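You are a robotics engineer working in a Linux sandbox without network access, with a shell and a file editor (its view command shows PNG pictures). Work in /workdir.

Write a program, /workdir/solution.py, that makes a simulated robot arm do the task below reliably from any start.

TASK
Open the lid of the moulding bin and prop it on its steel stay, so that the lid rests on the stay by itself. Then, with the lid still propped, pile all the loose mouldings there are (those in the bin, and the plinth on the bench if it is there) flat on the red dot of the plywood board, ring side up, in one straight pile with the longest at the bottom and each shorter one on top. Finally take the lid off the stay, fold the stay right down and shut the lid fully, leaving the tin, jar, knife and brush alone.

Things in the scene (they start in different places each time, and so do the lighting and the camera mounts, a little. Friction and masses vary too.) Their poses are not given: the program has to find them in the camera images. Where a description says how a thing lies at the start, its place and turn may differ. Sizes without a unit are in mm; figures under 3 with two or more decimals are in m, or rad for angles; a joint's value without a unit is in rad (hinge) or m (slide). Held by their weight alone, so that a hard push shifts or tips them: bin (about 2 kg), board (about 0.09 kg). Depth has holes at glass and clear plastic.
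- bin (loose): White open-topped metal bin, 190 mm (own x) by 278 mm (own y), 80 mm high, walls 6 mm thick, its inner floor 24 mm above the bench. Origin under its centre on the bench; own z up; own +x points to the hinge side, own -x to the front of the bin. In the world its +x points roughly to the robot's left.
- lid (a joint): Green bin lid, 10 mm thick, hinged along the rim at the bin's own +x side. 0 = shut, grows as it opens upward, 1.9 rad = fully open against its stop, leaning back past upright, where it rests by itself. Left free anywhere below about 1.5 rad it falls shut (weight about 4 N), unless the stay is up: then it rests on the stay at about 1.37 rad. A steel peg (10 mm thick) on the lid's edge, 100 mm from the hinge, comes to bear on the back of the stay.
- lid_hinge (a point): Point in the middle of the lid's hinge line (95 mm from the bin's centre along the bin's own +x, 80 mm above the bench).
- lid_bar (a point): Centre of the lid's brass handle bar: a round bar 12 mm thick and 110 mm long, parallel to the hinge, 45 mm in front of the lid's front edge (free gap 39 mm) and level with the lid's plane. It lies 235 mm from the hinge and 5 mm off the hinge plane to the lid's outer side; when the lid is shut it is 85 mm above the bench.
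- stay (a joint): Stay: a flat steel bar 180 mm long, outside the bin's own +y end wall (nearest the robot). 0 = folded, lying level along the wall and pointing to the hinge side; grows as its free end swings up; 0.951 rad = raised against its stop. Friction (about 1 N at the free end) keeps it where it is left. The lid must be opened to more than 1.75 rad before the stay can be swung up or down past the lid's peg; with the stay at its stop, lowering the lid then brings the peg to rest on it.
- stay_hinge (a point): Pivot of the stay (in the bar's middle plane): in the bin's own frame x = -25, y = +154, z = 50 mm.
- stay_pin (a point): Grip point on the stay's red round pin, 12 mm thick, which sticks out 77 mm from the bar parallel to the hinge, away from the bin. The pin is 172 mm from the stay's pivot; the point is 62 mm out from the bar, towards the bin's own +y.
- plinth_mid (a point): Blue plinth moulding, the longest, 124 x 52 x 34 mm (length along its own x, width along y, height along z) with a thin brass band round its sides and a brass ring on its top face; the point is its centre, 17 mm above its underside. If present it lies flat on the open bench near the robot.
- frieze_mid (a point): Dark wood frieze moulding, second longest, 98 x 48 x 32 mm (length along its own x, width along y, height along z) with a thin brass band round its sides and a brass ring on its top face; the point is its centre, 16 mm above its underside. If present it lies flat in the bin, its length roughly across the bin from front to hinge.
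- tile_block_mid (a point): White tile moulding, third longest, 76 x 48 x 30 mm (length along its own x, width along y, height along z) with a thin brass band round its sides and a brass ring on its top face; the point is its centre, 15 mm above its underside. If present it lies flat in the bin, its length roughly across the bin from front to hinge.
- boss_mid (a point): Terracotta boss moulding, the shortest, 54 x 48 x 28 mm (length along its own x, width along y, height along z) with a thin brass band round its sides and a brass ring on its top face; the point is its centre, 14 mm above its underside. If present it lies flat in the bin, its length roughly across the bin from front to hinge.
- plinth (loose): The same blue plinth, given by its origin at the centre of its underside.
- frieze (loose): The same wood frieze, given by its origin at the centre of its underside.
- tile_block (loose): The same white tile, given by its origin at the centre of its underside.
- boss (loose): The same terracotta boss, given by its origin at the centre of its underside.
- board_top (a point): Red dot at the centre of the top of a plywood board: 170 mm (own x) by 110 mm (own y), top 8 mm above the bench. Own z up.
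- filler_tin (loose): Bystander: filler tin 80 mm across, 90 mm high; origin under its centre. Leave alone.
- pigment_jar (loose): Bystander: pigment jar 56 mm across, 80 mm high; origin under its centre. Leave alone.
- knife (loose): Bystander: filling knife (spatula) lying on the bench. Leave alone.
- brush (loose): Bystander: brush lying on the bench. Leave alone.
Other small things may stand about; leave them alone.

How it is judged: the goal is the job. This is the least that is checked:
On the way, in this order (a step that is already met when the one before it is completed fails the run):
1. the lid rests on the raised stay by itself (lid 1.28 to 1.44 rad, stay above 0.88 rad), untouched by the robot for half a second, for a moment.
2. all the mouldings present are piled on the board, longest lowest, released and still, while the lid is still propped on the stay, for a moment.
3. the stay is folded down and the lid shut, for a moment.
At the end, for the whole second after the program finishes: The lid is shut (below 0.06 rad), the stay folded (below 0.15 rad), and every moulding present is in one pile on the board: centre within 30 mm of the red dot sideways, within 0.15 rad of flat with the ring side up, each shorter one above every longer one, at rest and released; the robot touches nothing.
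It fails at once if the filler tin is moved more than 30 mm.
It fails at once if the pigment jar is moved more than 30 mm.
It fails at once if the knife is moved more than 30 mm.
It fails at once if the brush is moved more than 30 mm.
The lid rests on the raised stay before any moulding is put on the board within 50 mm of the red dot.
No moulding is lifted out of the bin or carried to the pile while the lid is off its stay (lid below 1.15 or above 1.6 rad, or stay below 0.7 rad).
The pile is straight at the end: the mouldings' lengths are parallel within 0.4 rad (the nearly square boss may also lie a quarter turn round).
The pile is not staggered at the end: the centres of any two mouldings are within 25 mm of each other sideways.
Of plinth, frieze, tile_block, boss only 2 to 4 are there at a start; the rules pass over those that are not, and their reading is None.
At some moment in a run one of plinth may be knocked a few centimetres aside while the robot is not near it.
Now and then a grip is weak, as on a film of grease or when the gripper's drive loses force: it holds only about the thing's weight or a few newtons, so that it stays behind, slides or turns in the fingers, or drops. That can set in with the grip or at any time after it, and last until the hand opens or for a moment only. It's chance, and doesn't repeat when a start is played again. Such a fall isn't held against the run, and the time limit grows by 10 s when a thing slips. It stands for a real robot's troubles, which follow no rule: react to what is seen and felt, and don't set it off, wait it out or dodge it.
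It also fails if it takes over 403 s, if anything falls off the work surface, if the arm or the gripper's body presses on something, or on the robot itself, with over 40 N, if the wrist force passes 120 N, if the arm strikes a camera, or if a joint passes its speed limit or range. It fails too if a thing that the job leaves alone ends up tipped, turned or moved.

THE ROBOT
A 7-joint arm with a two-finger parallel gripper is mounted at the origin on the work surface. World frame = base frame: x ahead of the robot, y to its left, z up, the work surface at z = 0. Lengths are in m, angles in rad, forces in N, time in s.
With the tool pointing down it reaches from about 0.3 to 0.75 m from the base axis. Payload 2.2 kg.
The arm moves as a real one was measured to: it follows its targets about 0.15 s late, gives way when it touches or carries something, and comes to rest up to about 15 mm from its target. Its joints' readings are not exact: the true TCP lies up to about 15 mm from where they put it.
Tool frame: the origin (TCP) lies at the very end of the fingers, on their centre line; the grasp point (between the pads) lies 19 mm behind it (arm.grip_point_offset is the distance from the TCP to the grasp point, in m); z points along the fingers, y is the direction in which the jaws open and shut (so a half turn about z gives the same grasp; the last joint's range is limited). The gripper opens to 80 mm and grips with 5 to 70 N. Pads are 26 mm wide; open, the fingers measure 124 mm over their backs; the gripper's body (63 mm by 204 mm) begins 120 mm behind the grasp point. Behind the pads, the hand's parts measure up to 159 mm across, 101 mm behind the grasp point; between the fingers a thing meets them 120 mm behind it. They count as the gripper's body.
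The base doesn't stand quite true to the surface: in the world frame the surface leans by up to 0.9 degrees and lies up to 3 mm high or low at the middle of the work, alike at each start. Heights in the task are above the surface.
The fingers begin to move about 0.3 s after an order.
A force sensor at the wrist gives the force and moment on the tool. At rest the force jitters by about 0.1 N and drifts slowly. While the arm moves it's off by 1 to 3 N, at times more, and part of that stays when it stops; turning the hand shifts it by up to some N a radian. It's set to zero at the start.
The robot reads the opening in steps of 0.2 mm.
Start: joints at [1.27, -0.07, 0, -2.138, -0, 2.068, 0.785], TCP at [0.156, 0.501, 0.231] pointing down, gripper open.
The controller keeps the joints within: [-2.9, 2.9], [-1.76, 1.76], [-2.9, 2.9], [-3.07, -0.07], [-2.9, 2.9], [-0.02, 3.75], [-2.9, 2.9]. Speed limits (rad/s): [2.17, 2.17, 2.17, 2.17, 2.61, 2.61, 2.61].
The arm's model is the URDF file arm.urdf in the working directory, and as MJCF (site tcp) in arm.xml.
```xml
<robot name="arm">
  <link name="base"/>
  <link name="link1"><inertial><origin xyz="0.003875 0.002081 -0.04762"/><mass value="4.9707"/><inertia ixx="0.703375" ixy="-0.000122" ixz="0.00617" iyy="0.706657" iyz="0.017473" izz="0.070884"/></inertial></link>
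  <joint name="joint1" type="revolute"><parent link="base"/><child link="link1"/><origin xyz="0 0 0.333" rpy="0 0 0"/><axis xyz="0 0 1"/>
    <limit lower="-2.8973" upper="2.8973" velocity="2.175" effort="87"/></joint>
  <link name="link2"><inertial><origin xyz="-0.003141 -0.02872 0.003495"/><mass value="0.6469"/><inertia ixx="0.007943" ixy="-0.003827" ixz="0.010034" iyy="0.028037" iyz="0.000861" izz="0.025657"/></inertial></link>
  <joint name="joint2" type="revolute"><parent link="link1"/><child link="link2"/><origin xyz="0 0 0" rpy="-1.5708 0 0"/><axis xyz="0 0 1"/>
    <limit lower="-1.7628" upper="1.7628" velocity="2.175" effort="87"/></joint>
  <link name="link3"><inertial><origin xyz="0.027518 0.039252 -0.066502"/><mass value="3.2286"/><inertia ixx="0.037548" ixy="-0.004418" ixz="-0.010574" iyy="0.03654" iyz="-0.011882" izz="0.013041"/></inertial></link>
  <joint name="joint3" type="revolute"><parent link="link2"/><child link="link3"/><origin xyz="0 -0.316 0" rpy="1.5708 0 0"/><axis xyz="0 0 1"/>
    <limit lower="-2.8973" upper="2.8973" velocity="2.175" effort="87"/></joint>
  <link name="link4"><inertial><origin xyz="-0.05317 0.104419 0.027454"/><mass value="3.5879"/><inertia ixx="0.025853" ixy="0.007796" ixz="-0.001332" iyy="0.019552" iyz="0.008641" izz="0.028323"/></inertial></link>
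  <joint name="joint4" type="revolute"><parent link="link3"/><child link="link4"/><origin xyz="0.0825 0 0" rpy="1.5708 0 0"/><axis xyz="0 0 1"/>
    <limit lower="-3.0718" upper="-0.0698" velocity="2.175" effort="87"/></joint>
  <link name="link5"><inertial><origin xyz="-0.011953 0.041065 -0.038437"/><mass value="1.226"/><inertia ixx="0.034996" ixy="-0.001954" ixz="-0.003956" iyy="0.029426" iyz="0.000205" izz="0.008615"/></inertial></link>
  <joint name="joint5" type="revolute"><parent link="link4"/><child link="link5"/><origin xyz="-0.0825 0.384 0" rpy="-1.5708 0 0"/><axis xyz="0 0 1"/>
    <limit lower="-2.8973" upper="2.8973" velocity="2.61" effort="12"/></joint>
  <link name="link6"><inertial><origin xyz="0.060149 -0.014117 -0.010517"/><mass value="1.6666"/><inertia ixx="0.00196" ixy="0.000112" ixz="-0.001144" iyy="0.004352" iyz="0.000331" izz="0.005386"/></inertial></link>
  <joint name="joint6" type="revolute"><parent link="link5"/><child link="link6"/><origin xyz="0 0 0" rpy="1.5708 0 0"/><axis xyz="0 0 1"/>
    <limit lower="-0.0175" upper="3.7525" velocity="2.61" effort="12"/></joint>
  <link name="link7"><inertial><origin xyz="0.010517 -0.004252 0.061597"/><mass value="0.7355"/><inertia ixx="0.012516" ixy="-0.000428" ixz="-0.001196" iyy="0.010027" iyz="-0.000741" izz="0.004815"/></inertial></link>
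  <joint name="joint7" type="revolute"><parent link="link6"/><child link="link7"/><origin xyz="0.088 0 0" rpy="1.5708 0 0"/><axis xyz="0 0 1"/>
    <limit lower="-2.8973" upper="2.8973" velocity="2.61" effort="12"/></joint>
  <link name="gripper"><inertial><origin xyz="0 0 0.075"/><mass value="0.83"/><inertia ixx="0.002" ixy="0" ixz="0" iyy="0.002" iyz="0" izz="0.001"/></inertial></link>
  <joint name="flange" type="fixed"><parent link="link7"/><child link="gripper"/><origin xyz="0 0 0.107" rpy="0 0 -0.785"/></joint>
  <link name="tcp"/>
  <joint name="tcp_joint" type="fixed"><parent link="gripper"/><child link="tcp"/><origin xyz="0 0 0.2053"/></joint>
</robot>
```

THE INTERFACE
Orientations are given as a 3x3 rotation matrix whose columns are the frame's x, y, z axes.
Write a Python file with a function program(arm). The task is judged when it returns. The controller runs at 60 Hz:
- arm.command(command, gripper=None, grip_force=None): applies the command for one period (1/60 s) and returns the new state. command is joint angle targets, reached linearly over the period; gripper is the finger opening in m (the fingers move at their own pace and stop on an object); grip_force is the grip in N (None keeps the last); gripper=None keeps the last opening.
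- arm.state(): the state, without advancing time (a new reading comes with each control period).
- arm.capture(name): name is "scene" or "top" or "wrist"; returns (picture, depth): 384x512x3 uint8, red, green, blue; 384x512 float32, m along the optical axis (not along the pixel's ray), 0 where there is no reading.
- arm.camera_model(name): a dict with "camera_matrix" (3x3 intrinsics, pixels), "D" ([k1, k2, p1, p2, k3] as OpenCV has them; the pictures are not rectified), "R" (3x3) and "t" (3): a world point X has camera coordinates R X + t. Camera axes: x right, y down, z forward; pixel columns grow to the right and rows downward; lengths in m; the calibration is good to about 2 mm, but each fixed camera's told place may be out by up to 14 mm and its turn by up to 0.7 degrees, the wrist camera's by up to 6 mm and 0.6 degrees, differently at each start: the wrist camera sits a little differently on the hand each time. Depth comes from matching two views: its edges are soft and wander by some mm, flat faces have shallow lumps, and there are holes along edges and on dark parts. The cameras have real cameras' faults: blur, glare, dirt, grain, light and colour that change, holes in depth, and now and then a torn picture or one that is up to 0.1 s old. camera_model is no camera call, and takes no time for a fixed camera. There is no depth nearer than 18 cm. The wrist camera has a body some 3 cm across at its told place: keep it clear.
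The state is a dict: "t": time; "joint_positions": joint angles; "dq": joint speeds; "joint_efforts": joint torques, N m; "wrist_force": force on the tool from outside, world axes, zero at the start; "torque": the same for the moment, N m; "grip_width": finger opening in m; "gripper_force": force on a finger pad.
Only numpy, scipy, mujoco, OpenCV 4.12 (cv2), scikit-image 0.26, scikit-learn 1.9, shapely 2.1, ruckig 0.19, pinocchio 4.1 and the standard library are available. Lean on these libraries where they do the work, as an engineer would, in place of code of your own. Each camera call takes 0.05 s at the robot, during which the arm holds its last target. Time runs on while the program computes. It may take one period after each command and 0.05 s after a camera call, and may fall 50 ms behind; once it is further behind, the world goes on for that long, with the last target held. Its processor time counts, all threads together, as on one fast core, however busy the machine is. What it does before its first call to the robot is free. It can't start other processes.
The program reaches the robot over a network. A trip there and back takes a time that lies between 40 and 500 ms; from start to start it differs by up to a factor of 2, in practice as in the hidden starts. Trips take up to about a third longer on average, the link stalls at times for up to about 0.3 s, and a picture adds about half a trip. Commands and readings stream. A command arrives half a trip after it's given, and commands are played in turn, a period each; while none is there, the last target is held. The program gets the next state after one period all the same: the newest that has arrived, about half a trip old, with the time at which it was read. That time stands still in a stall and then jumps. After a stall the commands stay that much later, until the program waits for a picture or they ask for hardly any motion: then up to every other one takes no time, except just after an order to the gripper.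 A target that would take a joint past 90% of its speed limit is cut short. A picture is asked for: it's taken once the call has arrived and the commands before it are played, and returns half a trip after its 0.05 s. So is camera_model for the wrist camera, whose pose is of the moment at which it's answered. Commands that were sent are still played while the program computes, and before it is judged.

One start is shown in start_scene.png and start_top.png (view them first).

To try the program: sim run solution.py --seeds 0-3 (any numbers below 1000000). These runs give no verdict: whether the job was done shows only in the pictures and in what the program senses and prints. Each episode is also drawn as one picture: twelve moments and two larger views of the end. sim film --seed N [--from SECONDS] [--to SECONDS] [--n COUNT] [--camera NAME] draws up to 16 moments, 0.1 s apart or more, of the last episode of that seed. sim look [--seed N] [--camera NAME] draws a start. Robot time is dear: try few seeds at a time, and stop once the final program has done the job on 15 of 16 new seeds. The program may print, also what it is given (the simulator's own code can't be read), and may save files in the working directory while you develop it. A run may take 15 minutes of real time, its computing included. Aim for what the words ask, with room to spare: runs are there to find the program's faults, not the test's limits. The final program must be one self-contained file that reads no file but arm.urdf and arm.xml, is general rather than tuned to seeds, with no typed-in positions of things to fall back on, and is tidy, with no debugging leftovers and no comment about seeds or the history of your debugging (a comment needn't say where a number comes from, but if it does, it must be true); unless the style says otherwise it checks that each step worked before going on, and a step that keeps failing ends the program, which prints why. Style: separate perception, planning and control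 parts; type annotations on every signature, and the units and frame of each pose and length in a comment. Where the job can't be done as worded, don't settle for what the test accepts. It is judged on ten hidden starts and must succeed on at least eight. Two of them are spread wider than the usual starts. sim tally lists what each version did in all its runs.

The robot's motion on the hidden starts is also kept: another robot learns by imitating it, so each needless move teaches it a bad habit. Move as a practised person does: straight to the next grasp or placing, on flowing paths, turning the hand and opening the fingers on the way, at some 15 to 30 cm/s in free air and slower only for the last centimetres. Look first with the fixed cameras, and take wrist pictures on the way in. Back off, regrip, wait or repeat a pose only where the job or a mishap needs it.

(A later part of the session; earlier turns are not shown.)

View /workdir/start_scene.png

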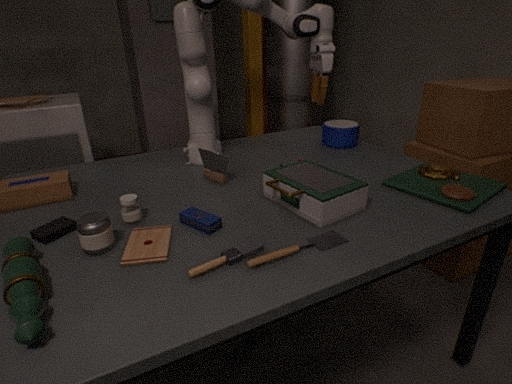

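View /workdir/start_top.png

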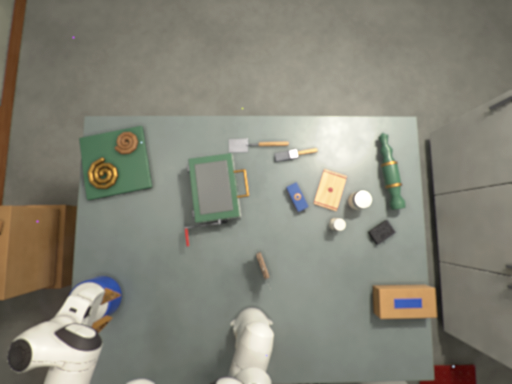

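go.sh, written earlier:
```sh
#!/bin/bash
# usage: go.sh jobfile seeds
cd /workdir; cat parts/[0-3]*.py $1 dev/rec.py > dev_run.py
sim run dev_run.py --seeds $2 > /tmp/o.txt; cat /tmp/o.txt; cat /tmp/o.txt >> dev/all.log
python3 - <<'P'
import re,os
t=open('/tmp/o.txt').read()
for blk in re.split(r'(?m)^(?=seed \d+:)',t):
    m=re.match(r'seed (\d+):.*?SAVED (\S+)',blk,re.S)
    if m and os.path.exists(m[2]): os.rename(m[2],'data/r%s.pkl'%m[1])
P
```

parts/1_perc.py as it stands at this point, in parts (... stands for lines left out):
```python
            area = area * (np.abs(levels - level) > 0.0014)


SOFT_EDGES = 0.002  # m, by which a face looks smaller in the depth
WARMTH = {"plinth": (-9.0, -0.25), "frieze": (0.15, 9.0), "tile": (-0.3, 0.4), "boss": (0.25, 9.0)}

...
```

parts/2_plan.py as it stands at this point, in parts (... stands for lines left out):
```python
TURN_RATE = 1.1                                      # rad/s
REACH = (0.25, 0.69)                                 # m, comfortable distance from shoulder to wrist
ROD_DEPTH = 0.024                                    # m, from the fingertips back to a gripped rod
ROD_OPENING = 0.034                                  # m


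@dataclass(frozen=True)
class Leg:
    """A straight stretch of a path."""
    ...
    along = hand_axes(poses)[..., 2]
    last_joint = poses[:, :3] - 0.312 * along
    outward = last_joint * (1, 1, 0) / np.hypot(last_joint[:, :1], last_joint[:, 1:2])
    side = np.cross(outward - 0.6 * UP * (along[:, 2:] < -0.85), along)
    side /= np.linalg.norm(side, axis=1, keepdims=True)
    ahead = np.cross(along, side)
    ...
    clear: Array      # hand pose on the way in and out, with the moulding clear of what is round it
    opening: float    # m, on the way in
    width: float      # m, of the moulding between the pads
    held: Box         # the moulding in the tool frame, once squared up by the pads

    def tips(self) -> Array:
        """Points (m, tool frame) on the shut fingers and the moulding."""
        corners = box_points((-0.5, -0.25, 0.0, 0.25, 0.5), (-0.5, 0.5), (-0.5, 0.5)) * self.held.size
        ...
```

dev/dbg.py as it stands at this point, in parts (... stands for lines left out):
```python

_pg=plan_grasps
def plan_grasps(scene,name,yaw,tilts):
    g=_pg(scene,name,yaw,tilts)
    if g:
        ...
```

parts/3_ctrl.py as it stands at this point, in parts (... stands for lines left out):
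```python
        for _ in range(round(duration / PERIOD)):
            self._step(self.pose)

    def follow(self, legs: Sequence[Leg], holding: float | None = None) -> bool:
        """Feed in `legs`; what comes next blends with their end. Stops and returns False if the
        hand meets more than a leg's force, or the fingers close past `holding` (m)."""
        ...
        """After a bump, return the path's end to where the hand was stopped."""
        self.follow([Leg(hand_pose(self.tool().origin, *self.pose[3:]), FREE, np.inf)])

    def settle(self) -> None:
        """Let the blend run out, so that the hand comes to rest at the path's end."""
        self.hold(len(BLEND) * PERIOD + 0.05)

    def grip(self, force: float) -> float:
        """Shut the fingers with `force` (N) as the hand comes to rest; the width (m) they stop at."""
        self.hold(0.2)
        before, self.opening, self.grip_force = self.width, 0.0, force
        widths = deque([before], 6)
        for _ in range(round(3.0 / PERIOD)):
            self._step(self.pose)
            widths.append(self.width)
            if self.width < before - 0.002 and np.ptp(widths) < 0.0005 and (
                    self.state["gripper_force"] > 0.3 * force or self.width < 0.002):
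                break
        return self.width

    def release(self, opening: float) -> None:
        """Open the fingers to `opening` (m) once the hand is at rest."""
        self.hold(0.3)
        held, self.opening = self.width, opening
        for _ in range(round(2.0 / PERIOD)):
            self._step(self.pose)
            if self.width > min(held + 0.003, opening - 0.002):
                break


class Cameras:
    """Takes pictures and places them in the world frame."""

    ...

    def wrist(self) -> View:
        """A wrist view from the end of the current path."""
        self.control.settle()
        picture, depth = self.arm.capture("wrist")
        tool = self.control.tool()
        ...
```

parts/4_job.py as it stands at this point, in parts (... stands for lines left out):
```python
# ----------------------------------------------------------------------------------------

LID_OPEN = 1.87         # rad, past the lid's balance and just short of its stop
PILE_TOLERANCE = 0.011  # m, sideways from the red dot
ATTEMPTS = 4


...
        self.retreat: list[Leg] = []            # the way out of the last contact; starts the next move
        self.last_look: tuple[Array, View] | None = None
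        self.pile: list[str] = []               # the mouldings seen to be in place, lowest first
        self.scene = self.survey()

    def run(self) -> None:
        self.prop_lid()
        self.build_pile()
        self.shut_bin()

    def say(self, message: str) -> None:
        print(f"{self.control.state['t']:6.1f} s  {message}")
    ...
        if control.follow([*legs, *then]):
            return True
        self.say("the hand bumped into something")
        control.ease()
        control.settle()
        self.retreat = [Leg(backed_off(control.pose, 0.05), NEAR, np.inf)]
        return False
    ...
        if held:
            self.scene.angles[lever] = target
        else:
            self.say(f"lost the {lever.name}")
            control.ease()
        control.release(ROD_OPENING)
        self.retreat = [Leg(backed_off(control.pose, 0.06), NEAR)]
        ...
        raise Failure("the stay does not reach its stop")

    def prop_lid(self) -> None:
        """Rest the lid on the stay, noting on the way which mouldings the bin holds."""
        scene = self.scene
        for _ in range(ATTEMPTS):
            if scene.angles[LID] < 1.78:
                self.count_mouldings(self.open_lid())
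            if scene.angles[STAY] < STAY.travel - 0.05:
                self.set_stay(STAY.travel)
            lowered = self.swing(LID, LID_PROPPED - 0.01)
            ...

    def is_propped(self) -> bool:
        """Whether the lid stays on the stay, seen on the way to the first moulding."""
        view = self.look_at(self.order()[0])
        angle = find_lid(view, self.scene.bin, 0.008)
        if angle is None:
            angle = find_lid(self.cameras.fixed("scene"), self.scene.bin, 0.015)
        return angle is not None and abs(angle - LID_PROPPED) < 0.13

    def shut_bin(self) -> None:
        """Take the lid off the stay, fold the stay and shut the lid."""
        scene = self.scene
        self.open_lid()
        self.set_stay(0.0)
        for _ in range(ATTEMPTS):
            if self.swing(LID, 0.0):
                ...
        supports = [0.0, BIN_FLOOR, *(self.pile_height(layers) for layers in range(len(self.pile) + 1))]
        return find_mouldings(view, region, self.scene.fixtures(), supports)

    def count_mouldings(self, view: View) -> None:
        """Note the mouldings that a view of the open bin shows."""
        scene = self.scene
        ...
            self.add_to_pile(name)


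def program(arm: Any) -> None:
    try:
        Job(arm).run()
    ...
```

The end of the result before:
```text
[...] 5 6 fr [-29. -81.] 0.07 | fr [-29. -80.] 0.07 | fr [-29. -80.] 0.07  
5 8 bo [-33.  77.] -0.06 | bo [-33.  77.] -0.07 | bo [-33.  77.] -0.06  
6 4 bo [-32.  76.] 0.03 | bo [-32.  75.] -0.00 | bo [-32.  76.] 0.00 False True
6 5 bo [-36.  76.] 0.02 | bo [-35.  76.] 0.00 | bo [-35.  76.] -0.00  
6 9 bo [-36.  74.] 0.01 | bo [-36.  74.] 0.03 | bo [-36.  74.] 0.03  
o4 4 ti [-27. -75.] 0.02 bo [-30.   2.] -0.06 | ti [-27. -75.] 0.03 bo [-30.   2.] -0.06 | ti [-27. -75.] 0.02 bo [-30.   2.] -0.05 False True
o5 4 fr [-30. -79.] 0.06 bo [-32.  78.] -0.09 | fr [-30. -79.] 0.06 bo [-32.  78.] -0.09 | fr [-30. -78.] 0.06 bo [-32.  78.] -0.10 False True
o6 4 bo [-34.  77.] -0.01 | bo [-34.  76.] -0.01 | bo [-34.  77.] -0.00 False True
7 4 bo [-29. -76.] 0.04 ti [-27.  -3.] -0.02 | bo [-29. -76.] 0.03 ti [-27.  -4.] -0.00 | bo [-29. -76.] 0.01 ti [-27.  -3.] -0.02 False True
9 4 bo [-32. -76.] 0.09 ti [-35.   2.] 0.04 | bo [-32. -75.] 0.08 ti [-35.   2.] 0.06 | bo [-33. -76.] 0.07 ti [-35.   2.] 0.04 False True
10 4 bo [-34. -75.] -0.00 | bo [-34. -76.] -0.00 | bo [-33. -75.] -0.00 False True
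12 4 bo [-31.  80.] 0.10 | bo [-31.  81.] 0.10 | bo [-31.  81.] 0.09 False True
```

```bash
cd /workdir; python3 - <<'E'
s=open('parts/1_perc.py').read()
s=s.replace('SOFT_EDGES = 0.002','SOFT_EDGES = 0.003')
open('parts/1_perc.py','w').write(s)

s=open('parts/2_plan.py').read()
s=s.replace("outward - 0.6 * UP * (along[:, 2:] < -0.85)","outward - 0.4 * UP")
s=s.replace('''    held: Box         # the moulding in the tool frame, once squared up by the pads
''','''    held: Box         # the moulding in the tool frame, once squared up by the pads
    merit: float      # m, roughly the room it has, less penalties
''')
a=s.index('def plan_grasps')
s=s[:a]+'''def plan_grasps(scene: Scene, name: str, yaw: float, tilts: Sequence[float]) -> Iterator[Grasp]:
    """The best grasp of a moulding for each way round and each of `tilts` (rad), where there is one.

    A grasp is better the deeper, the more upright, the nearer to `yaw` (rad), and the more room it
    has. In the bin the hand rolls a little, to fit between the front wall and the propped lid.
    """
    box, obstacles = scene.mouldings[name], scene.obstacles(name)
    inside, front = scene.in_bin(box.centre), -scene.bin.axes[:, 0]
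    way_out, rolls = 0.05 * UP, (0.0,)
    if inside:
        way_out = max(BIN_SIZE[2] + 0.028 + box.rise - scene.bin.to_own(box.centre)[2], 0.05) * UP + 0.016 * front
        rolls = (0.0, 0.05, 0.1, 0.15, 0.22, 0.32, 0.45)
    for axis, side, tilt in product(range(3), (1, -1), tilts):
        jaws, width = side * box.frame.axes[:, axis], box.size[axis]
        if width > FULL_OPENING - 0.003 or abs(jaws[2]) > 0.72:
            continue
        down = jaws * jaws[2] - UP
        down /= np.linalg.norm(down)
        square = Frame(box.centre, np.column_stack([np.cross(jaws, down), jaws, down])).moved(turn=tilt, axis="y")
        lean = np.sign(jaws @ front)  # the sense of roll that leans the hand away from the lid
        depths = (0.009, 0.005, 0.001, -0.002) if abs(tilt) < 0.5 else (0.001,)  # m, of the tips past the centre
        options = list(product(rolls, depths))
        poses = np.array([pose_of(square.moved((0, 0, depth - 0.01), lean * roll, "x").moved((0, 0, 0.01)))
                          for roll, depth in options])
        if overreach(poses).min() > 0.025:
            continue
        clear = poses + (*way_out, 0.0, 0.0, 0.06 * lean * inside)
        room = np.minimum(arm_clearance(poses, obstacles), arm_clearance(clear, obstacles))
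        merits = (0.6 * np.minimum(room, 0.014) + 2 * np.minimum(room - 0.003, 0)
                  - overreach(poses) - overreach(clear) + np.array(options) @ (-0.012, 0.25)
                  - 0.006 * abs(tilt) - 0.008 * np.abs(poses[:, 3] - yaw))
        choices = []
        for opening in np.minimum(width + np.array([0.008, 0.012, 0.022]), FULL_OPENING):
            gaps = tool_clearance(poses, finger_points(opening), [box, *obstacles])
            total = merits + np.minimum(gaps, 0) + np.minimum(gaps, 0.005) + 0.2 * np.minimum(gaps, 0.01)
            choices.append((float(total.max()), int(total.argmax()), float(opening)))
        merit, index, opening = max(choices)
        tool = square.moved((0, 0, options[index][1]))
        held = Box(Frame(tool.to_own(box.centre), tool.axes.T @ box.frame.axes), box.size)
        if merit + 0.008 * abs(poses[index, 3] - yaw) > -0.025:
            yield Grasp(poses[index], clear[index], opening, width, held, merit)


Place = tuple[Frame, float]  # a pose for a moulding's own frame, and a penalty (m) on choosing it


def hand_strain(poses: Array, opening: float, obstacles: Sequence[Box]) -> Array:
    """For each hand pose, by how much (m) it is out of reach or short of room at an `opening` (m)."""
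    gaps = np.minimum(tool_clearance(poses, finger_points(opening), obstacles), arm_clearance(poses, obstacles) - 0.01)
    return overreach(poses) + np.maximum(0.003 - gaps, 0)


def plan_transfer(scene: Scene, name: str, yaw: float, tilts: Sequence[float],
                  places: Sequence[Place]) -> tuple[Grasp, Frame] | None:
    """The best grasp of a moulding together with the best of `places`; `yaw` (rad) is the hand's now."""
    obstacles, plans = scene.obstacles(name), []
    for grasp in plan_grasps(scene, name, yaw, tilts):
        usable = [(frame, penalty) for frame, penalty in places
                  if (frame.axes @ grasp.held.frame.axes.T)[2, 2] < -0.55]  # the fingers point downward
        if usable:
            poses = np.array([grasp.placing(frame) for frame, _ in usable])
            strain = hand_strain(poses, grasp.width + RELEASE_PLAY, obstacles)
            costs = (2 * strain + 0.003 * np.abs(poses[:, 3:] - grasp.pose[3:]).sum(axis=1)
                     + [penalty for _, penalty in usable] - grasp.merit)
            plans += [(cost, grasp, frame) for cost, (frame, _), ok in zip(costs, usable, strain < 0.02) if ok]
    return min(plans, key=lambda plan: plan[0])[1:] if plans else None


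def quarter_turns(box: Box) -> int:
    """How many picks, each with a quarter turn, it takes to bring a moulding's ring side up."""
    up = box.frame.axes[2]
    axis = int(np.argmax(np.abs(up)))
    if axis == 2:
        return 0 if up[2] > 0 else 2
    return 1 if box.size[1 - axis] < 0.06 else 2


def spare_places(scene: Scene, name: str) -> list[Place]:
    """Ways to put a moulding down on a free part of the bench; the nearer to ring side up the better."""
    box, obstacles = scene.mouldings[name], scene.obstacles(name)
    spots = np.array([radius * heading(bearing) for radius in np.arange(0.38, 0.6, 0.03)
                      for bearing in np.arange(-0.9, 0.9, 0.06)])
    spots = scene.bin.to_world(scene.bin.to_own(spots) * (1, 1, 0))
    room = np.min([thing.distance(spots) for thing in obstacles[1:]], axis=0)  # all but the bench
    spot = spots[np.argmax(np.minimum(room, 0.12) - 0.1 * np.linalg.norm(spots - box.centre, axis=1))]
    places = []
    for (up, sign), yaw in product(((2, 1), (0, 1), (0, -1), (1, 1), (1, -1)), np.arange(0, 2 * np.pi, np.pi / 4)):
        level = plane_frame(spot, scene.bin.axes[:, 2], yaw).moved((0, 0, box.size[up] / 2))
        frame = Frame(level.origin, np.roll(level.axes * (1, sign, sign), up + 1, axis=1))
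        turns = quarter_turns(Box(frame, box.size))
        penalty = 0.1 * turns
        if turns == 1:  # the next grasp comes from the ring's side
            ring = np.arctan2(frame.axes[1, 2], frame.axes[0, 2])
            nexts = [pose_of(hand_frame(hand_pose(frame.origin, ring + way, tilt)))
                     for way, tilt in ((np.pi, STEEP), (0.0, -STEEP))]
            penalty += 2 * hand_strain(np.array(nexts), FULL_OPENING, obstacles).min()
        places.append((frame, float(penalty)))
    return places

'''
s=s.replace('''ROD_OPENING = 0.034                                  # m
''','''ROD_OPENING = 0.034                                  # m
RELEASE_PLAY = 0.014                                 # m, by which the fingers open to let a moulding go
STEEP = np.pi / 4                                    # rad, the tilt that lets a pick turn a moulding over
''')
open('parts/2_plan.py','w').write(s)

s=open('parts/3_ctrl.py').read()
a=s.index('    def follow(');b=s.index('    def settle(')
s=s[:a]+'''    def follow(self, legs: Sequence[Leg], holding: float = -1.0) -> bool:
        """Feed in `legs`; what comes next blends with their end. Stops and returns False if the
        fingers close past `holding` (m), or if the hand meets more than a leg's force."""
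        unloaded = self.force.copy()
        for leg in legs:
            for pose in trace(self.pose, [leg]):
                self._step(pose)
                if np.linalg.norm(self.force - unloaded) > leg.force:
                    self.follow([Leg(hand_pose(self.tool().origin, *self.pose[3:]), FREE, np.inf)])  # stop pressing
                    return False
                if self.width < holding:
                    return False
        return True

'''+s[b:]
a=s.index('    def grip(');b=s.index('class Cameras')
s=s[:a]+'''    def grip(self, force: float) -> float:
        """Shut the fingers with `force` (N) as the hand comes to rest; the width (m) they stop at."""
        self.hold(0.1)
        before, self.opening, self.grip_force = self.width, 0.0, force
        width, since = before, self.state["t"]
        for _ in range(round(3.0 / PERIOD)):
            self._step(self.pose)
            if abs(self.width - width) > 0.0005:
                width, since = self.width, self.state["t"]
            elif width < before - 0.002 and self.state["t"] - since > 0.08:
                break
        return self.width

    def release(self, opening: float) -> None:
        """Open the fingers to `opening` (m) as the hand comes to rest; returns once they have let go."""
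        self.hold(0.25)
        held, self.opening = self.width, opening
        for _ in range(round(2.0 / PERIOD)):
            self._step(self.pose)
            if self.width > min(held + 0.003, opening - 0.002):
                break


'''+s[b:]
open('parts/3_ctrl.py','w').write(s)

s=open('parts/4_job.py').read()
s=s.replace('''PILE_TOLERANCE = 0.011  # m, sideways from the red dot
''','''DOT_TOLERANCE = 0.014   # m, of the lowest moulding sideways from the red dot
PILE_TOLERANCE = 0.010  # m, of the others sideways from the lowest
''')
s=s.replace('''        self.prop_lid()
        self.build_pile()
        self.shut_bin()
''','''        """The whole task. The bin is seen to be empty before the stay is folded."""
        self.count_mouldings(self.open_lid())
        for _ in range(ATTEMPTS):
            self.prop_lid()
            self.build_pile()
            if not self.count_mouldings(self.open_lid()):
                self.shut_bin()
                return
        raise Failure("there is still something in the bin")
''')
s=s.replace("        control.ease()\n        control.settle()","        control.settle()")
s=s.replace('''            self.say(f"lost the {lever.name}")
            control.ease()
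''','''            self.say(f"lost the {lever.name}")
''')
s=s.replace('''        """Rest the lid on the stay, noting on the way which mouldings the bin holds."""
        scene = self.scene
        for _ in range(ATTEMPTS):
            if scene.angles[LID] < 1.78:
                self.count_mouldings(self.open_lid())
''','''        """Raise the stay and rest the lid on it."""
        scene = self.scene
        for _ in range(ATTEMPTS):
            if scene.angles[LID] < 1.78:
                self.open_lid()
''')
s=s.replace('''        """Take the lid off the stay, fold the stay and shut the lid."""
        scene = self.scene
        self.open_lid()
''','''        """With the lid open, fold the stay and shut the lid."""
        scene = self.scene
''')
s=s.replace('''        view = self.look_at(self.order()[0])
''','''        view = self.look_at(self.order()[len(self.pile)])
''')
a=s.index('    def count_mouldings');b=s.index('def program')
s=s[:a]+'''    def count_mouldings(self, view: View) -> bool:
        """Note the mouldings that a view of the open bin shows, and whether there are any. Looks
        again from nearer if part of the bin is not accounted for."""
        scene = self.scene
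        inside = Box(scene.bin.moved((0, 0, 0.05)), np.subtract(BIN_SIZE, (0.012, 0.012, 0.03)))
        found = self.detect(view, inside)
        for across in (0.0, -0.08, 0.04):  # m, bin x
            if not holds_more(view, scene.bin, found.values()):
                break
            view = self.look(look_pose(scene.bin.to_world((across, 0, 0)), scene.bin.yaw - np.pi / 2, 0.14, 0.25, 0.35))
            found.update(self.detect(view, inside))
        scene.mouldings.update(found)
        if not scene.mouldings:
            raise Failure("no mouldings are to be seen")
        self.pile = list(takewhile(self.pile.__contains__, (name for name in self.order() if name not in found)))
        self.pile = self.pile[:min((self.order().index(name) for name in found), default=None)]
        self.say("in the bin: " + (", ".join(found) or "nothing"))
        return bool(found)

    def look_at(self, name: str) -> View:
        """A wrist view of a moulding's last known place, from the way in to grasp it."""
        scene = self.scene
        box, yaw = scene.mouldings[name], scene.bin.yaw - np.pi / 2
        if scene.in_bin(box.centre):
            pose = look_pose(box.centre - 0.05 * scene.bin.axes[:, 0], yaw, box.size[0] / 2, 0.125, 0.1)
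            return self.look(pose, box.size[1] + 0.008)
        if quarter_turns(box) == 0:
            yaw += wrap(box.frame.yaw - yaw, np.pi)
        return self.look(look_pose(box.centre, yaw, box.size[0] / 2, 0.11 + box.rise, 0.2), box.size[1] + 0.022)

    def spot(self, view: View, name: str, reach: float) -> bool:
        """Update a moulding, and the board, from a wrist view of what lies within `reach` (m) of
        the moulding's last place. False if it is not there."""
        scene = self.scene
        board, score = find_board(view, scene.board)
        if score > 0.55 or (score > 0.25 and np.linalg.norm(board.centre - scene.board.centre) < 0.015):
            scene.board = board
        found = self.detect(view, Box(view.level(scene.mouldings[name].centre), (2 * reach, 2 * reach, 0.4)))
        if name in found:
            scene.mouldings[name] = found[name]
        return name in found

    def locate(self, name: str) -> View:
        """Find a moulding where it was last, or wherever it has fallen; the close view that shows it."""
        scene = self.scene
        last, yaw = scene.mouldings[name].centre, scene.bin.yaw - np.pi / 2
        view = self.look_at(name)
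        if self.spot(view, name, 0.14):
            return view
        wide = [last, scene.board.centre, scene.bin.to_world((-0.1, 0, 0)),
                last - 0.17 * heading(yaw), last + 0.14 * heading(yaw)]
        for target in wide:
            if self.spot(self.look(look_pose(target * (1, 1, 0), yaw, 0.13, 0.27, 0.3)), name, 0.6):
                view = self.look_at(name)
                if self.spot(view, name, 0.14):
                    return view
        raise Failure(f"the {name} is nowhere to be seen")

    def find_ring(self, name: str, view: View) -> None:
        """Settle which of a fallen moulding's two large faces has the ring."""
        box = self.scene.mouldings[name]
        facing = box.frame.axes[:, 2]
        if abs(facing[2]) < 0.6:  # those faces stand upright: look at the one nearer the robot
            yaw = np.arctan2(box.centre[1], box.centre[0])
            yaw += wrap(np.arctan2(facing[1], facing[0]) - yaw, np.pi)
            view = self.look(look_pose(box.centre, yaw, 0.14, 0.09 + box.rise, 0.55))
        if facing @ (view.camera.origin - box.centre) < 0:
            box = Box(box.frame.moved(turn=np.pi, axis="x"), box.size)
        if ring_contrast(view, box) < 0.06:
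            box = Box(box.frame.moved(turn=np.pi, axis="x"), box.size)
        self.scene.mouldings[name] = box

    def transfer(self, name: str, grasp: Grasp, place: Frame) -> bool:
        """Pick a moulding up and put it down with its own frame at `place`. False if it was lost."""
        control, scene = self.control, self.scene
        pose, near = shifted(grasp.placing(place), 0.001 * UP), backed_off(grasp.pose, 0.022)  # the load sags 1 mm
        carry = [Leg(near, NEAR), Leg(grasp.clear, NEAR),
                 *route(grasp.clear, shifted(pose, 0.04 * UP), scene, grasp.tips(), name),
                 Leg(shifted(pose, 0.016 * UP), NEAR, 12.0)]
        if not self.move(grasp.clear, grasp.opening, [Leg(near, NEAR, 12.0), Leg(grasp.pose, FINE, 12.0)]):
            self.upset.add(name)
            return False
        least = grasp.width - 0.009
        if not least < control.grip(40.0) < grasp.width + 0.006:
            self.say(f"the fingers missed the {name}")
            control.release(grasp.opening)
            self.retreat = [Leg(near, NEAR), Leg(grasp.clear)]
            return False
        if not (control.follow(carry, least) and control.follow([Leg(pose, FINE, 7.0)], least)):
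            self.upset.add(name)
        hand = control.tool()
        if control.width > least:
            control.release(grasp.width + RELEASE_PLAY)
            self.retreat = [Leg(backed_off(control.pose, 0.04), NEAR)]
            if np.linalg.norm(control.pose[:3] - pose[:3]) < 0.05:
                scene.mouldings[name] = Box(place, grasp.held.size)
                return True
        self.say(f"lost the {name}")
        control.settle()
        if np.linalg.norm((hand.origin - grasp.pose[:3])[:2]) > 0.04:  # it fell on the way
            below = scene.bin.to_world(scene.bin.to_own(hand.origin) * (1, 1, 0)) + 0.03 * UP
            scene.mouldings[name] = Box(Frame(below, scene.mouldings[name].frame.axes), grasp.held.size)
        return False

    def pile_places(self, name: str) -> list[Place]:
        """Where the next moulding belongs: the first on the dot, best along the board; the others on the first."""
        scene, size = self.scene, MOULDINGS[name]
        base, turns = scene.board.frame, (0.0, 0.4, -0.4, 0.8, -0.8)
        if self.pile:
            lowest = scene.mouldings[self.pile[0]]
            base = base.moved(base.to_own(lowest.centre) * (1, 1, 0), lowest.frame.yaw - base.yaw)
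            turns = (0.0, np.pi / 2) if name == "boss" else (0.0,)
        rise = self.pile_height(len(self.pile)) + (size[2] - BOARD_SIZE[2]) / 2
        return [(base.moved((0, 0, rise), turn + half), 0.008 * abs(turn)) for turn in turns for half in (0.0, np.pi)]

    def fits_pile(self, name: str, layer: int) -> bool:
        """Whether a moulding, as last seen, lies flat and straight at a `layer` of the pile."""
        scene = self.scene
        box, base = scene.mouldings[name], scene.mouldings[self.pile[0]] if layer else scene.board
        height = scene.board.frame.to_own(box.centre)[2] + (BOARD_SIZE[2] - box.size[2]) / 2
        aside = np.linalg.norm((box.centre - base.centre)[:2])
        turn = wrap(box.frame.yaw - base.frame.yaw, np.pi / 2 if name == "boss" else np.pi) if layer else 0.0
        return bool(aside < (PILE_TOLERANCE if layer else DOT_TOLERANCE) and abs(turn) < 0.15
                    and abs(height - self.pile_height(layer)) < 0.005 and box.frame.axes[2, 2] > 0.996)

    def check_pile(self, view: View) -> None:
        """Strike from the pile the mouldings that a wrist view shows to have been disturbed."""
        for layer, name in enumerate(self.pile):
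            if not (lies_at(view, self.scene.mouldings[name]) and self.fits_pile(name, layer)):
                self.say(f"the {name} has been disturbed")
                self.upset.update(self.pile[layer:])
                del self.pile[layer:]
                return

    def look_at_pile(self, name: str) -> View:
        """A wrist view of the pile, on the way out from its top moulding."""
        box, yaw = self.scene.mouldings[name], self.control.pose[3]
        return self.look(look_pose(box.centre, yaw, box.size[0] / 2 - 0.01, 0.105, 0.1))

    def add_to_pile(self, name: str) -> None:
        """Take a moulding one step towards the pile: onto it, or to a spare place, if it must be
        turned over first or lies in the way of a longer one."""
        scene, due = self.scene, name == self.order()[len(self.pile)]
        view = self.locate(name)
        if name in self.upset:
            self.find_ring(name, view)
        yaw, plan = self.control.pose[3], None
        if due and quarter_turns(scene.mouldings[name]) == 0:
            plan = plan_transfer(scene, name, yaw, (0.0, 0.2, 0.38), self.pile_places(name))
        to_pile = plan is not None
        plan = plan or plan_transfer(scene, name, yaw, (0.0, 0.38, -0.38, STEEP, -STEEP), spare_places(scene, name))
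        if plan is None:
            raise Failure(f"the {name} cannot be grasped where it lies")
        if not self.transfer(name, *plan):
            if self.pile and np.linalg.norm(scene.mouldings[name].centre - scene.board.centre) < 0.16:
                self.check_pile(self.look_at_pile(self.pile[-1]))
        elif to_pile:
            view = self.look_at_pile(name)
            seen = self.spot(view, name, 0.1) or self.spot(self.cameras.wrist(), name, 0.1)
            self.check_pile(view)
            if seen and name == self.order()[len(self.pile)] and self.fits_pile(name, len(self.pile)):
                self.pile.append(name)
                self.say(f"the {name} is on the pile")
            else:
                self.upset.add(name)
                self.say(f"the {name} does not lie right")

    def build_pile(self) -> None:
        """Pile the mouldings, first taking off any that lie on the board out of turn."""
        scene, tries = self.scene, dict.fromkeys(MOULDINGS, 0)
        while len(self.pile) < len(self.order()):
            name, *later = self.order()[len(self.pile):]
            for other in later:
                if scene.board.distance(scene.mouldings[other].centre * (1, 1, 0)) < 0.03:
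                    name = other
            tries[name] += 1
            if tries[name] > 2 * ATTEMPTS:
                raise Failure(f"the {name} does not get onto the pile")
            self.add_to_pile(name)


'''+s[b:]
s=s.replace('''        self.pile = list(takewhile(self.pile.__contains__, (name for name in self.order() if name not in found)))
        self.pile = self.pile[:min((self.order().index(name) for name in found), default=None)]
''','''        del self.pile[min((self.order().index(name) for name in found), default=len(self.pile)):]
''')
s=s.replace('''        self.scene = self.survey()
''','''        self.upset: set[str] = set()            # the mouldings that may have tumbled
        self.scene = self.survey()
''')
open('parts/4_job.py','w').write(s)
E
cat > dev/dbg.py <<'E'

_pt=plan_transfer
def plan_transfer(scene,name,yaw,tilts,places):
    r=_pt(scene,name,yaw,tilts,places)
    b=scene.mouldings[name];o=scene.obstacles(name)
    if r:
        g=r[0];p=np.array([g.pose,g.clear])
        print('   grasp',name,(1000*scene.bin.to_own(b.centre)).round(),'up',b.frame.axes[2].round(2),'ypr',g.pose[3:].round(2),'open',round(g.opening,3),'d',round(-1000*g.held.centre[2]),'arm',(1000*arm_clearance(p,o)).round(),'fing',round(1000*tool_clearance(p,finger_points(g.opening),o)[0]),'over',round(1000*overreach(p).max()),'to',g.placing(r[1]).round(2))
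    else: print('   no plan',name,(1000*scene.bin.to_own(b.centre)).round(),b.frame.axes.round(2).tolist())
    return r
_ip=Job.fits_pile
def _ip2(s,name,layer):
    r=_ip(s,name,layer);b=s.scene.mouldings[name]
    if layer==len(s.pile) or not r: print('   piled',name,(1000*s.scene.board.frame.to_own(b.centre)).round(1),round(wrap(b.frame.yaw-s.scene.board.frame.yaw,np.pi),3),r)
    return r
Job.fits_pile=_ip2
_rc=ring_contrast
def ring_contrast(v,b):
    r=_rc(v,b);print('   ring',round(r,3));return r
_sp=Job.spot
def _sp2(s,v,n,reach):
    a=s.scene.mouldings[n].centre;r=_sp(s,v,n,reach);d=np.linalg.norm((a-s.scene.mouldings[n].centre)[:2])
    if not r or d>0.012: print('   spot',round(s.control.state['t'],1),n,r,'moved',round(1000*d))
    return r
Job.spot=_sp2
_ji=Job.run
def _run(s):
    REC['job']=s;print('   bin',s.scene.bin.origin.round(2),round(s.scene.bin.yaw-np.pi/2,2),'board',(1000*s.scene.bin.to_own(s.scene.board.centre)).round())
    try: _ji(s)
    finally: REC.pop('job');REC['clutter']=[(b.frame.origin,b.frame.axes,b.size) for b in s.scene.clutter]
Job.run=_run
E
dev/go.sh dev/dbg.py 7-14 | grep -v -e SAVED -e printed
```

```text
seed 7: ran (76.46 s, 1.1 s of it while the program computed)
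  peaks (forces smoothed over 0.04 s; joint_speed as a share of its limit): {'wrist_N': 6.26, 'joint_speed': 0.57}
       bin [0.56 0.28 0.  ] 0.15 board [-574.   68.    2.]
      11.4 s  in the bin: tile, boss
      25.7 s  the lid rests on the stay
       spot 25.7 plinth True moved 58
       grasp plinth [-462.  246.   15.] up [0.02 0.01 1.  ] ypr [-0.3  -0.   -0.01] open 0.064 d 9 arm [40. 40.] fing 5 over 0 to [ 0.58 -0.31  0.02 -0.42  0.   -0.01]
       piled plinth [-1.9  1.9 21.2] -0.009 True
      32.0 s  the plinth is on the pile
       grasp tile [-28.  -4.  40.] up [-0.02 -0.    1.  ] ypr [ 0.15 -0.    0.15] open 0.056 d 1 arm [15. 23.] fing 3 over 0 to [ 0.58 -0.3   0.06 -0.42  0.   -0.01]
       piled tile [-1.6  1.7 53.3] 0.006 True
      42.2 s  the tile is on the pile
       grasp boss [-30. -77.  40.] up [-0.02 -0.    1.  ] ypr [ 0.15 -0.    0.1 ] open 0.06 d -2 arm [ 9. 17.] fing 4 over 0 to [ 0.58 -0.3   0.09 -0.42  0.   -0.01]
       piled boss [-0.1  1.7 82.5] 0.017 True
      52.8 s  the boss is on the pile
      60.7 s  in the bin: nothing
      74.5 s  the stay is folded and the lid shut
seed 8: ran (95.4 s, 1.49 s of it while the program computed)
  peaks (forces smoothed over 0.04 s; joint_speed as a share of its limit): {'wrist_N': 35.59, 'joint_speed': 0.87}
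       bin [0.58 0.14 0.  ] 0.04 board [-243.  -27.    3.]
      11.4 s  in the bin: tile
      24.5 s  the lid rests on the stay
       grasp plinth [-351.   95.   16.] up [0.01 0.01 1.  ] ypr [-0.54 -0.   -0.01] open 0.074 d 9 arm [40. 40.] fing 7 over 0 to [ 0.61 -0.1   0.02  0.36 -0.01  0.  ]
       piled plinth [-0.4 -0.3 21.2] -0.001 True
      30.8 s  the plinth is on the pile
       grasp tile [-26. -78.  40.] up [-0.01 -0.01  1.  ] ypr [0.04 0.   0.21] open 0.056 d 9 arm [18. 32.] fing 0 over 0 to [ 0.62 -0.1   0.05  0.36 -0.   -0.  ]
       spot 38.3 tile True moved 95
      38.3 s  the plinth has been disturbed
      38.3 s  the tile does not lie right
       spot 39.3 plinth True moved 42
       ring 0.957
       grasp plinth [-204.  -47.   25.] up [-0.01 -0.    1.  ] ypr [ 0.35  0.   -0.  ] open 0.074 d 9 arm [40. 40.] fing 8 over 0 to [ 0.61 -0.1   0.02  0.36 -0.   -0.  ]
       piled plinth [-0.7 -1.7 21.2] -0.009 True
      44.8 s  the plinth is on the pile
       ring 0.001
       grasp tile [-332.  -52.   15.] up [-0.01  0.   -1.  ] ypr [ 0.35  0.79 -0.  ] open 0.06 d 1 arm [40. 40.] fing 5 over 0 to [ 0.43 -0.19  0.04  0.79 -0.79  0.01]
      47.5 s  the hand bumped into something
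       spot 50.8 tile True moved 26
       ring 0.001
       grasp tile [-345.  -75.   15.] up [-0.01 -0.01 -1.  ] ypr [0.88 0.79 0.01] open 0.056 d 1 arm [ 7. 40.] fing -2 over 0 to [ 0.43 -0.19  0.04  0.79 -0.79  0.01]
       ring 0.138
       grasp tile [-323.  160.   37.] up [1.   0.   0.01] ypr [0.78 0.79 0.01] open 0.07 d 1 arm [29. 40.] fing 27 over 0 to [ 0.4  -0.18  0.02  0.79 -0.78  0.01]
       ring 0.802
       grasp tile [-310.  187.   14.] up [-0.01  0.    1.  ] ypr [ 0.77 -0.    0.  ] open 0.06 d 9 arm [40. 40.] fing 5 over 0 to [ 0.62 -0.1   0.05  0.35 -0.   -0.  ]
       piled tile [-1.5 -2.  53.3] -0.011 True
      73.7 s  the tile is on the pile
      80.3 s  in the bin: nothing
      93.4 s  the stay is folded and the lid shut
seed 9: ran (70.5 s, 1.19 s of it while the program computed)
  peaks (forces smoothed over 0.04 s; joint_speed as a share of its limit): {'wrist_N': 6.38, 'joint_speed': 0.55}
       bin [0.61 0.16 0.  ] 0.08 board [-278.   -2.    1.]
      11.8 s  in the bin: boss, tile
      25.3 s  the lid rests on the stay
       grasp plinth [-369.  138.   17.] up [0.   0.01 1.  ] ypr [-0.38  0.   -0.01] open 0.074 d 9 arm [40. 40.] fing 8 over 0 to [ 0.66 -0.12  0.02  0.18 -0.   -0.  ]
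       piled plinth [-3.   2.1 21.2] -0.0 True
      31.6 s  the plinth is on the pile
       grasp tile [-36.   2.  40.] up [-0.01 -0.    1.  ] ypr [0.13 0.   0.1 ] open 0.056 d -2 arm [13. 21.] fing 0 over 0 to [ 0.65 -0.12  0.06  0.18 -0.   -0.  ]
       piled tile [-4.2  0.5 53.3] 0.008 True
      39.8 s  the tile is on the pile
       grasp boss [-32. -75.  39.] up [-0. -0.  1.] ypr [0.17 0.   0.15] open 0.056 d -2 arm [ 9. 29.] fing 0 over 0 to [ 0.65 -0.12  0.09  0.18 -0.   -0.  ]
       piled boss [-2.7 -0.1 82.5] 0.005 True
      47.9 s  the boss is on the pile
      54.8 s  in the bin: nothing
      68.5 s  the stay is folded and the lid shut
seed 10: ran (67.34 s, 0.84 s of it while the program computed)
  peaks (forces smoothed over 0.04 s; joint_speed as a share of its limit): {'wrist_N': 5.25, 'joint_speed': 0.62}
       bin [0.6  0.25 0.  ] 0.11 board [-575.  159.    0.]
      12.0 s  in the bin: boss
      25.8 s  the lid rests on the stay
       grasp plinth [-284.  202.   17.] up [-0.01  0.01  1.  ] ypr [0.34 0.   0.01] open 0.074 d 9 arm [40. 40.] fing 7 over 0 to [ 0.51 -0.34  0.02 -0.46 -0.   -0.  ]
       piled plinth [-1.8  3.7 21.1] 0.002 True
      32.7 s  the plinth is on the pile
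       grasp boss [-34. -77.  39.] up [-0.01  0.    1.  ] ypr [ 0.1 -0.   0.1] open 0.056 d -2 arm [12. 20.] fing 2 over 0 to [ 0.51 -0.34  0.06 -0.46  0.   -0.  ]
       piled boss [ 0.2  4.2 52.3] 0.011 True
      43.5 s  the boss is on the pile
      51.5 s  in the bin: nothing
      65.4 s  the stay is folded and the lid shut
seed 11: stopped at 78.38 s: joint 6 passed its speed limit (78.38 s, 1.25 s of it while the program computed)
  peaks (forces smoothed over 0.04 s; joint_speed as a share of its limit): {'wrist_N': 66.95, 'joint_speed': 1.22}
       bin [0.55 0.18 0.  ] 0.01 board [-232.  -93.    1.]
      11.2 s  in the bin: tile
      24.0 s  the lid rests on the stay
       grasp plinth [-258.  141.   15.] up [0.01 0.01 1.  ] ypr [-0.01 -0.   -0.01] open 0.064 d 9 arm [40. 40.] fing 5 over 0 to [ 0.65 -0.05  0.02  0.06 -0.01 -0.  ]
       piled plinth [ 0.6  1.5 21. ] 0.032 True
      30.2 s  the plinth is on the pile
       grasp tile [-34.   1.  40.] up [-0.01 -0.01  1.  ] ypr [0.05 0.   0.09] open 0.056 d 1 arm [13. 20.] fing 1 over 0 to [ 0.65 -0.05  0.06  0.06 -0.   -0.01]
       spot 37.7 tile True moved 30
      37.7 s  the plinth has been disturbed
      37.7 s  the tile does not lie right
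       ring 0.095
       grasp tile [-261.  -91.   31.] up [ 0.01  1.   -0.01] ypr [-1.5   0.79 -0.02] open 0.08 d 1 arm [40. 40.] fing -12 over 0 to [ 0.54 -0.24  0.02 -1.58 -0.78 -0.02]
       spot 49.5 plinth True moved 37
       ring 0.968
       grasp plinth [-198.  -79.   24.] up [-0.01 -0.01  1.  ] ypr [ 0.07  0.   -0.01] open 0.074 d 9 arm [40. 40.] fing 8 over 0 to [ 0.65 -0.05  0.02  0.03  0.   -0.01]
       piled plinth [-0.2 -0.4 21. ] -0.006 True
      54.9 s  the plinth is on the pile
       ring 0.002
       grasp tile [-427.   19.   12.] up [ 0.01 -0.01 -1.  ] ypr [ 0.01  0.79 -0.02] open 0.056 d 1 arm [40. 40.] fing 2 over 0 to [ 0.54 -0.24  0.05  0.79 -0.79  0.  ]
      59.6 s  the fingers missed the tile
       spot 61.7 tile False moved 0
       spot 63.2 tile True moved 97
       ring 0.002
       grasp tile [-333.  -18.   13.] up [ 0.01 -0.02 -1.  ] ypr [-0.58  0.79 -0.03] open 0.056 d 1 arm [40. 40.] fing 3 over 0 to [ 0.54 -0.24  0.05 -1.58 -0.76 -0.02]
      66.7 s  the hand bumped into something
       spot 70.1 tile True moved 13
       ring 0.002
       grasp tile [-346.  -16.   12.] up [-0.02  0.01 -1.  ] ypr [ 0.08  0.79 -0.01] open 0.056 d 1 arm [40. 40.] fing 1 over 0 to [ 0.54 -0.24  0.05  0.79 -0.79  0.  ]
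      73.1 s  the fingers missed the tile
       spot 76.7 tile True moved 62
       ring 0.006
       grasp tile [-398.  -48.   13.] up [-0.   -0.02 -1.  ] ypr [-0.96  0.79 -0.02] open 0.056 d 1 arm [40. 40.] fing 3 over 0 to [ 0.54 -0.24  0.05 -1.58 -0.78 -0.02]
seed 12: ran (68.46 s, 0.96 s of it while the program computed)
  peaks (forces smoothed over 0.04 s; joint_speed as a share of its limit): {'wrist_N': 5.66, 'joint_speed': 0.64}
       bin [0.63 0.21 0.  ] -0.05 board [-444.   -6.    3.]
      11.6 s  in the bin: boss
      24.7 s  the lid rests on the stay
       spot 24.7 plinth True moved 33
       grasp plinth [-270.   79.   17.] up [-0.01  0.01  1.  ] ypr [0.15 0.   0.01] open 0.074 d 9 arm [40. 40.] fing 8 over 0 to [ 0.62 -0.23  0.02 -0.05 -0.    0.  ]
       piled plinth [-2.   2.3 21.1] -0.015 True
      31.1 s  the plinth is on the pile
       grasp boss [-33.  79.  38.] up [-0.01  0.    1.  ] ypr [0.02 0.   0.1 ] open 0.056 d -2 arm [11. 17.] fing 2 over 0 to [ 0.62 -0.23  0.06 -0.07  0.    0.  ]
      36.9 s  lost the boss
       ring 0.32
       grasp boss [-23.  80.  38.] up [-0.01  0.    1.  ] ypr [-0.01  0.    0.15] open 0.06 d 5 arm [11. 17.] fing 2 over 0 to [ 0.62 -0.23  0.06 -0.07  0.    0.  ]
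       piled boss [-0.9  2.7 52.2] -0.012 True
      45.5 s  the boss is on the pile
      53.0 s  in the bin: nothing
      66.5 s  the stay is folded and the lid shut
seed 13: ran (65.08 s, 0.72 s of it while the program computed)
  peaks (forces smoothed over 0.04 s; joint_speed as a share of its limit): {'wrist_N': 6.37, 'joint_speed': 0.65}
       bin [0.58 0.27 0.  ] 0.11 board [-413.   31.    1.]
      11.7 s  in the bin: frieze
      26.1 s  the lid rests on the stay
       grasp plinth [-374.  191.   16.] up [0.01 0.01 1.  ] ypr [-0.07 -0.   -0.01] open 0.074 d 9 arm [40. 40.] fing 7 over 0 to [ 0.6  -0.14  0.02  0.17 -0.   -0.01]
       piled plinth [-2.2 -1.5 21.2] -0.003 True
      32.7 s  the plinth is on the pile
       grasp frieze [-33.  80.  40.] up [-0.01 -0.01  1.  ] ypr [0.11 0.   0.09] open 0.056 d 1 arm [12. 19.] fing 2 over 0 to [ 0.6  -0.14  0.06  0.17 -0.   -0.  ]
       piled frieze [-2.8 -2.7 54.4] 0.009 True
      41.9 s  the frieze is on the pile
      49.3 s  in the bin: nothing
      63.1 s  the stay is folded and the lid shut
seed 14: ran (61.48 s, 0.79 s of it while the program computed)
  peaks (forces smoothed over 0.04 s; joint_speed as a share of its limit): {'wrist_N': 4.77, 'joint_speed': 0.62}
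       bin [0.68 0.08 0.  ] 0.07 board [-235.   17.    5.]
      12.0 s  in the bin: tile
      25.1 s  the lid rests on the stay
       spot 25.1 plinth True moved 45
       grasp plinth [-318.  198.   18.] up [0.01 0.   1.  ] ypr [-0.29 -0.   -0.  ] open 0.074 d 9 arm [40. 40.] fing 9 over 0 to [ 0.67 -0.15  0.02  0.33  0.    0.  ]
       piled plinth [-1.5  2.1 21.1] -0.005 True
      31.5 s  the plinth is on the pile
       grasp tile [-36.  77.  39.] up [-0.01  0.    1.  ] ypr [ 0.06 -0.    0.1 ] open 0.056 d 1 arm [15. 22.] fing 1 over 0 to [ 0.67 -0.15  0.06  0.34  0.    0.01]
       piled tile [-2.4  0.9 53.1] -0.017 True
      39.3 s  the tile is on the pile
      46.0 s  in the bin: nothing
      59.6 s  the stay is folded and the lid shut
seed 7 drawn, picture: /workdir/pics/film_44_7.png
seed 8 drawn, picture: /workdir/pics/film_44_8.png
seed 9 drawn, picture: /workdir/pics/film_44_9.png
seed 10 drawn, picture: /workdir/pics/film_44_10.png
seed 11 drawn, picture: /workdir/pics/film_44_11.png
seed 12 drawn, picture: /workdir/pics/film_44_12.png
seed 13 drawn, picture: /workdir/pics/film_44_13.png
seed 14 drawn, picture: /workdir/pics/film_44_14.png
8 run
```

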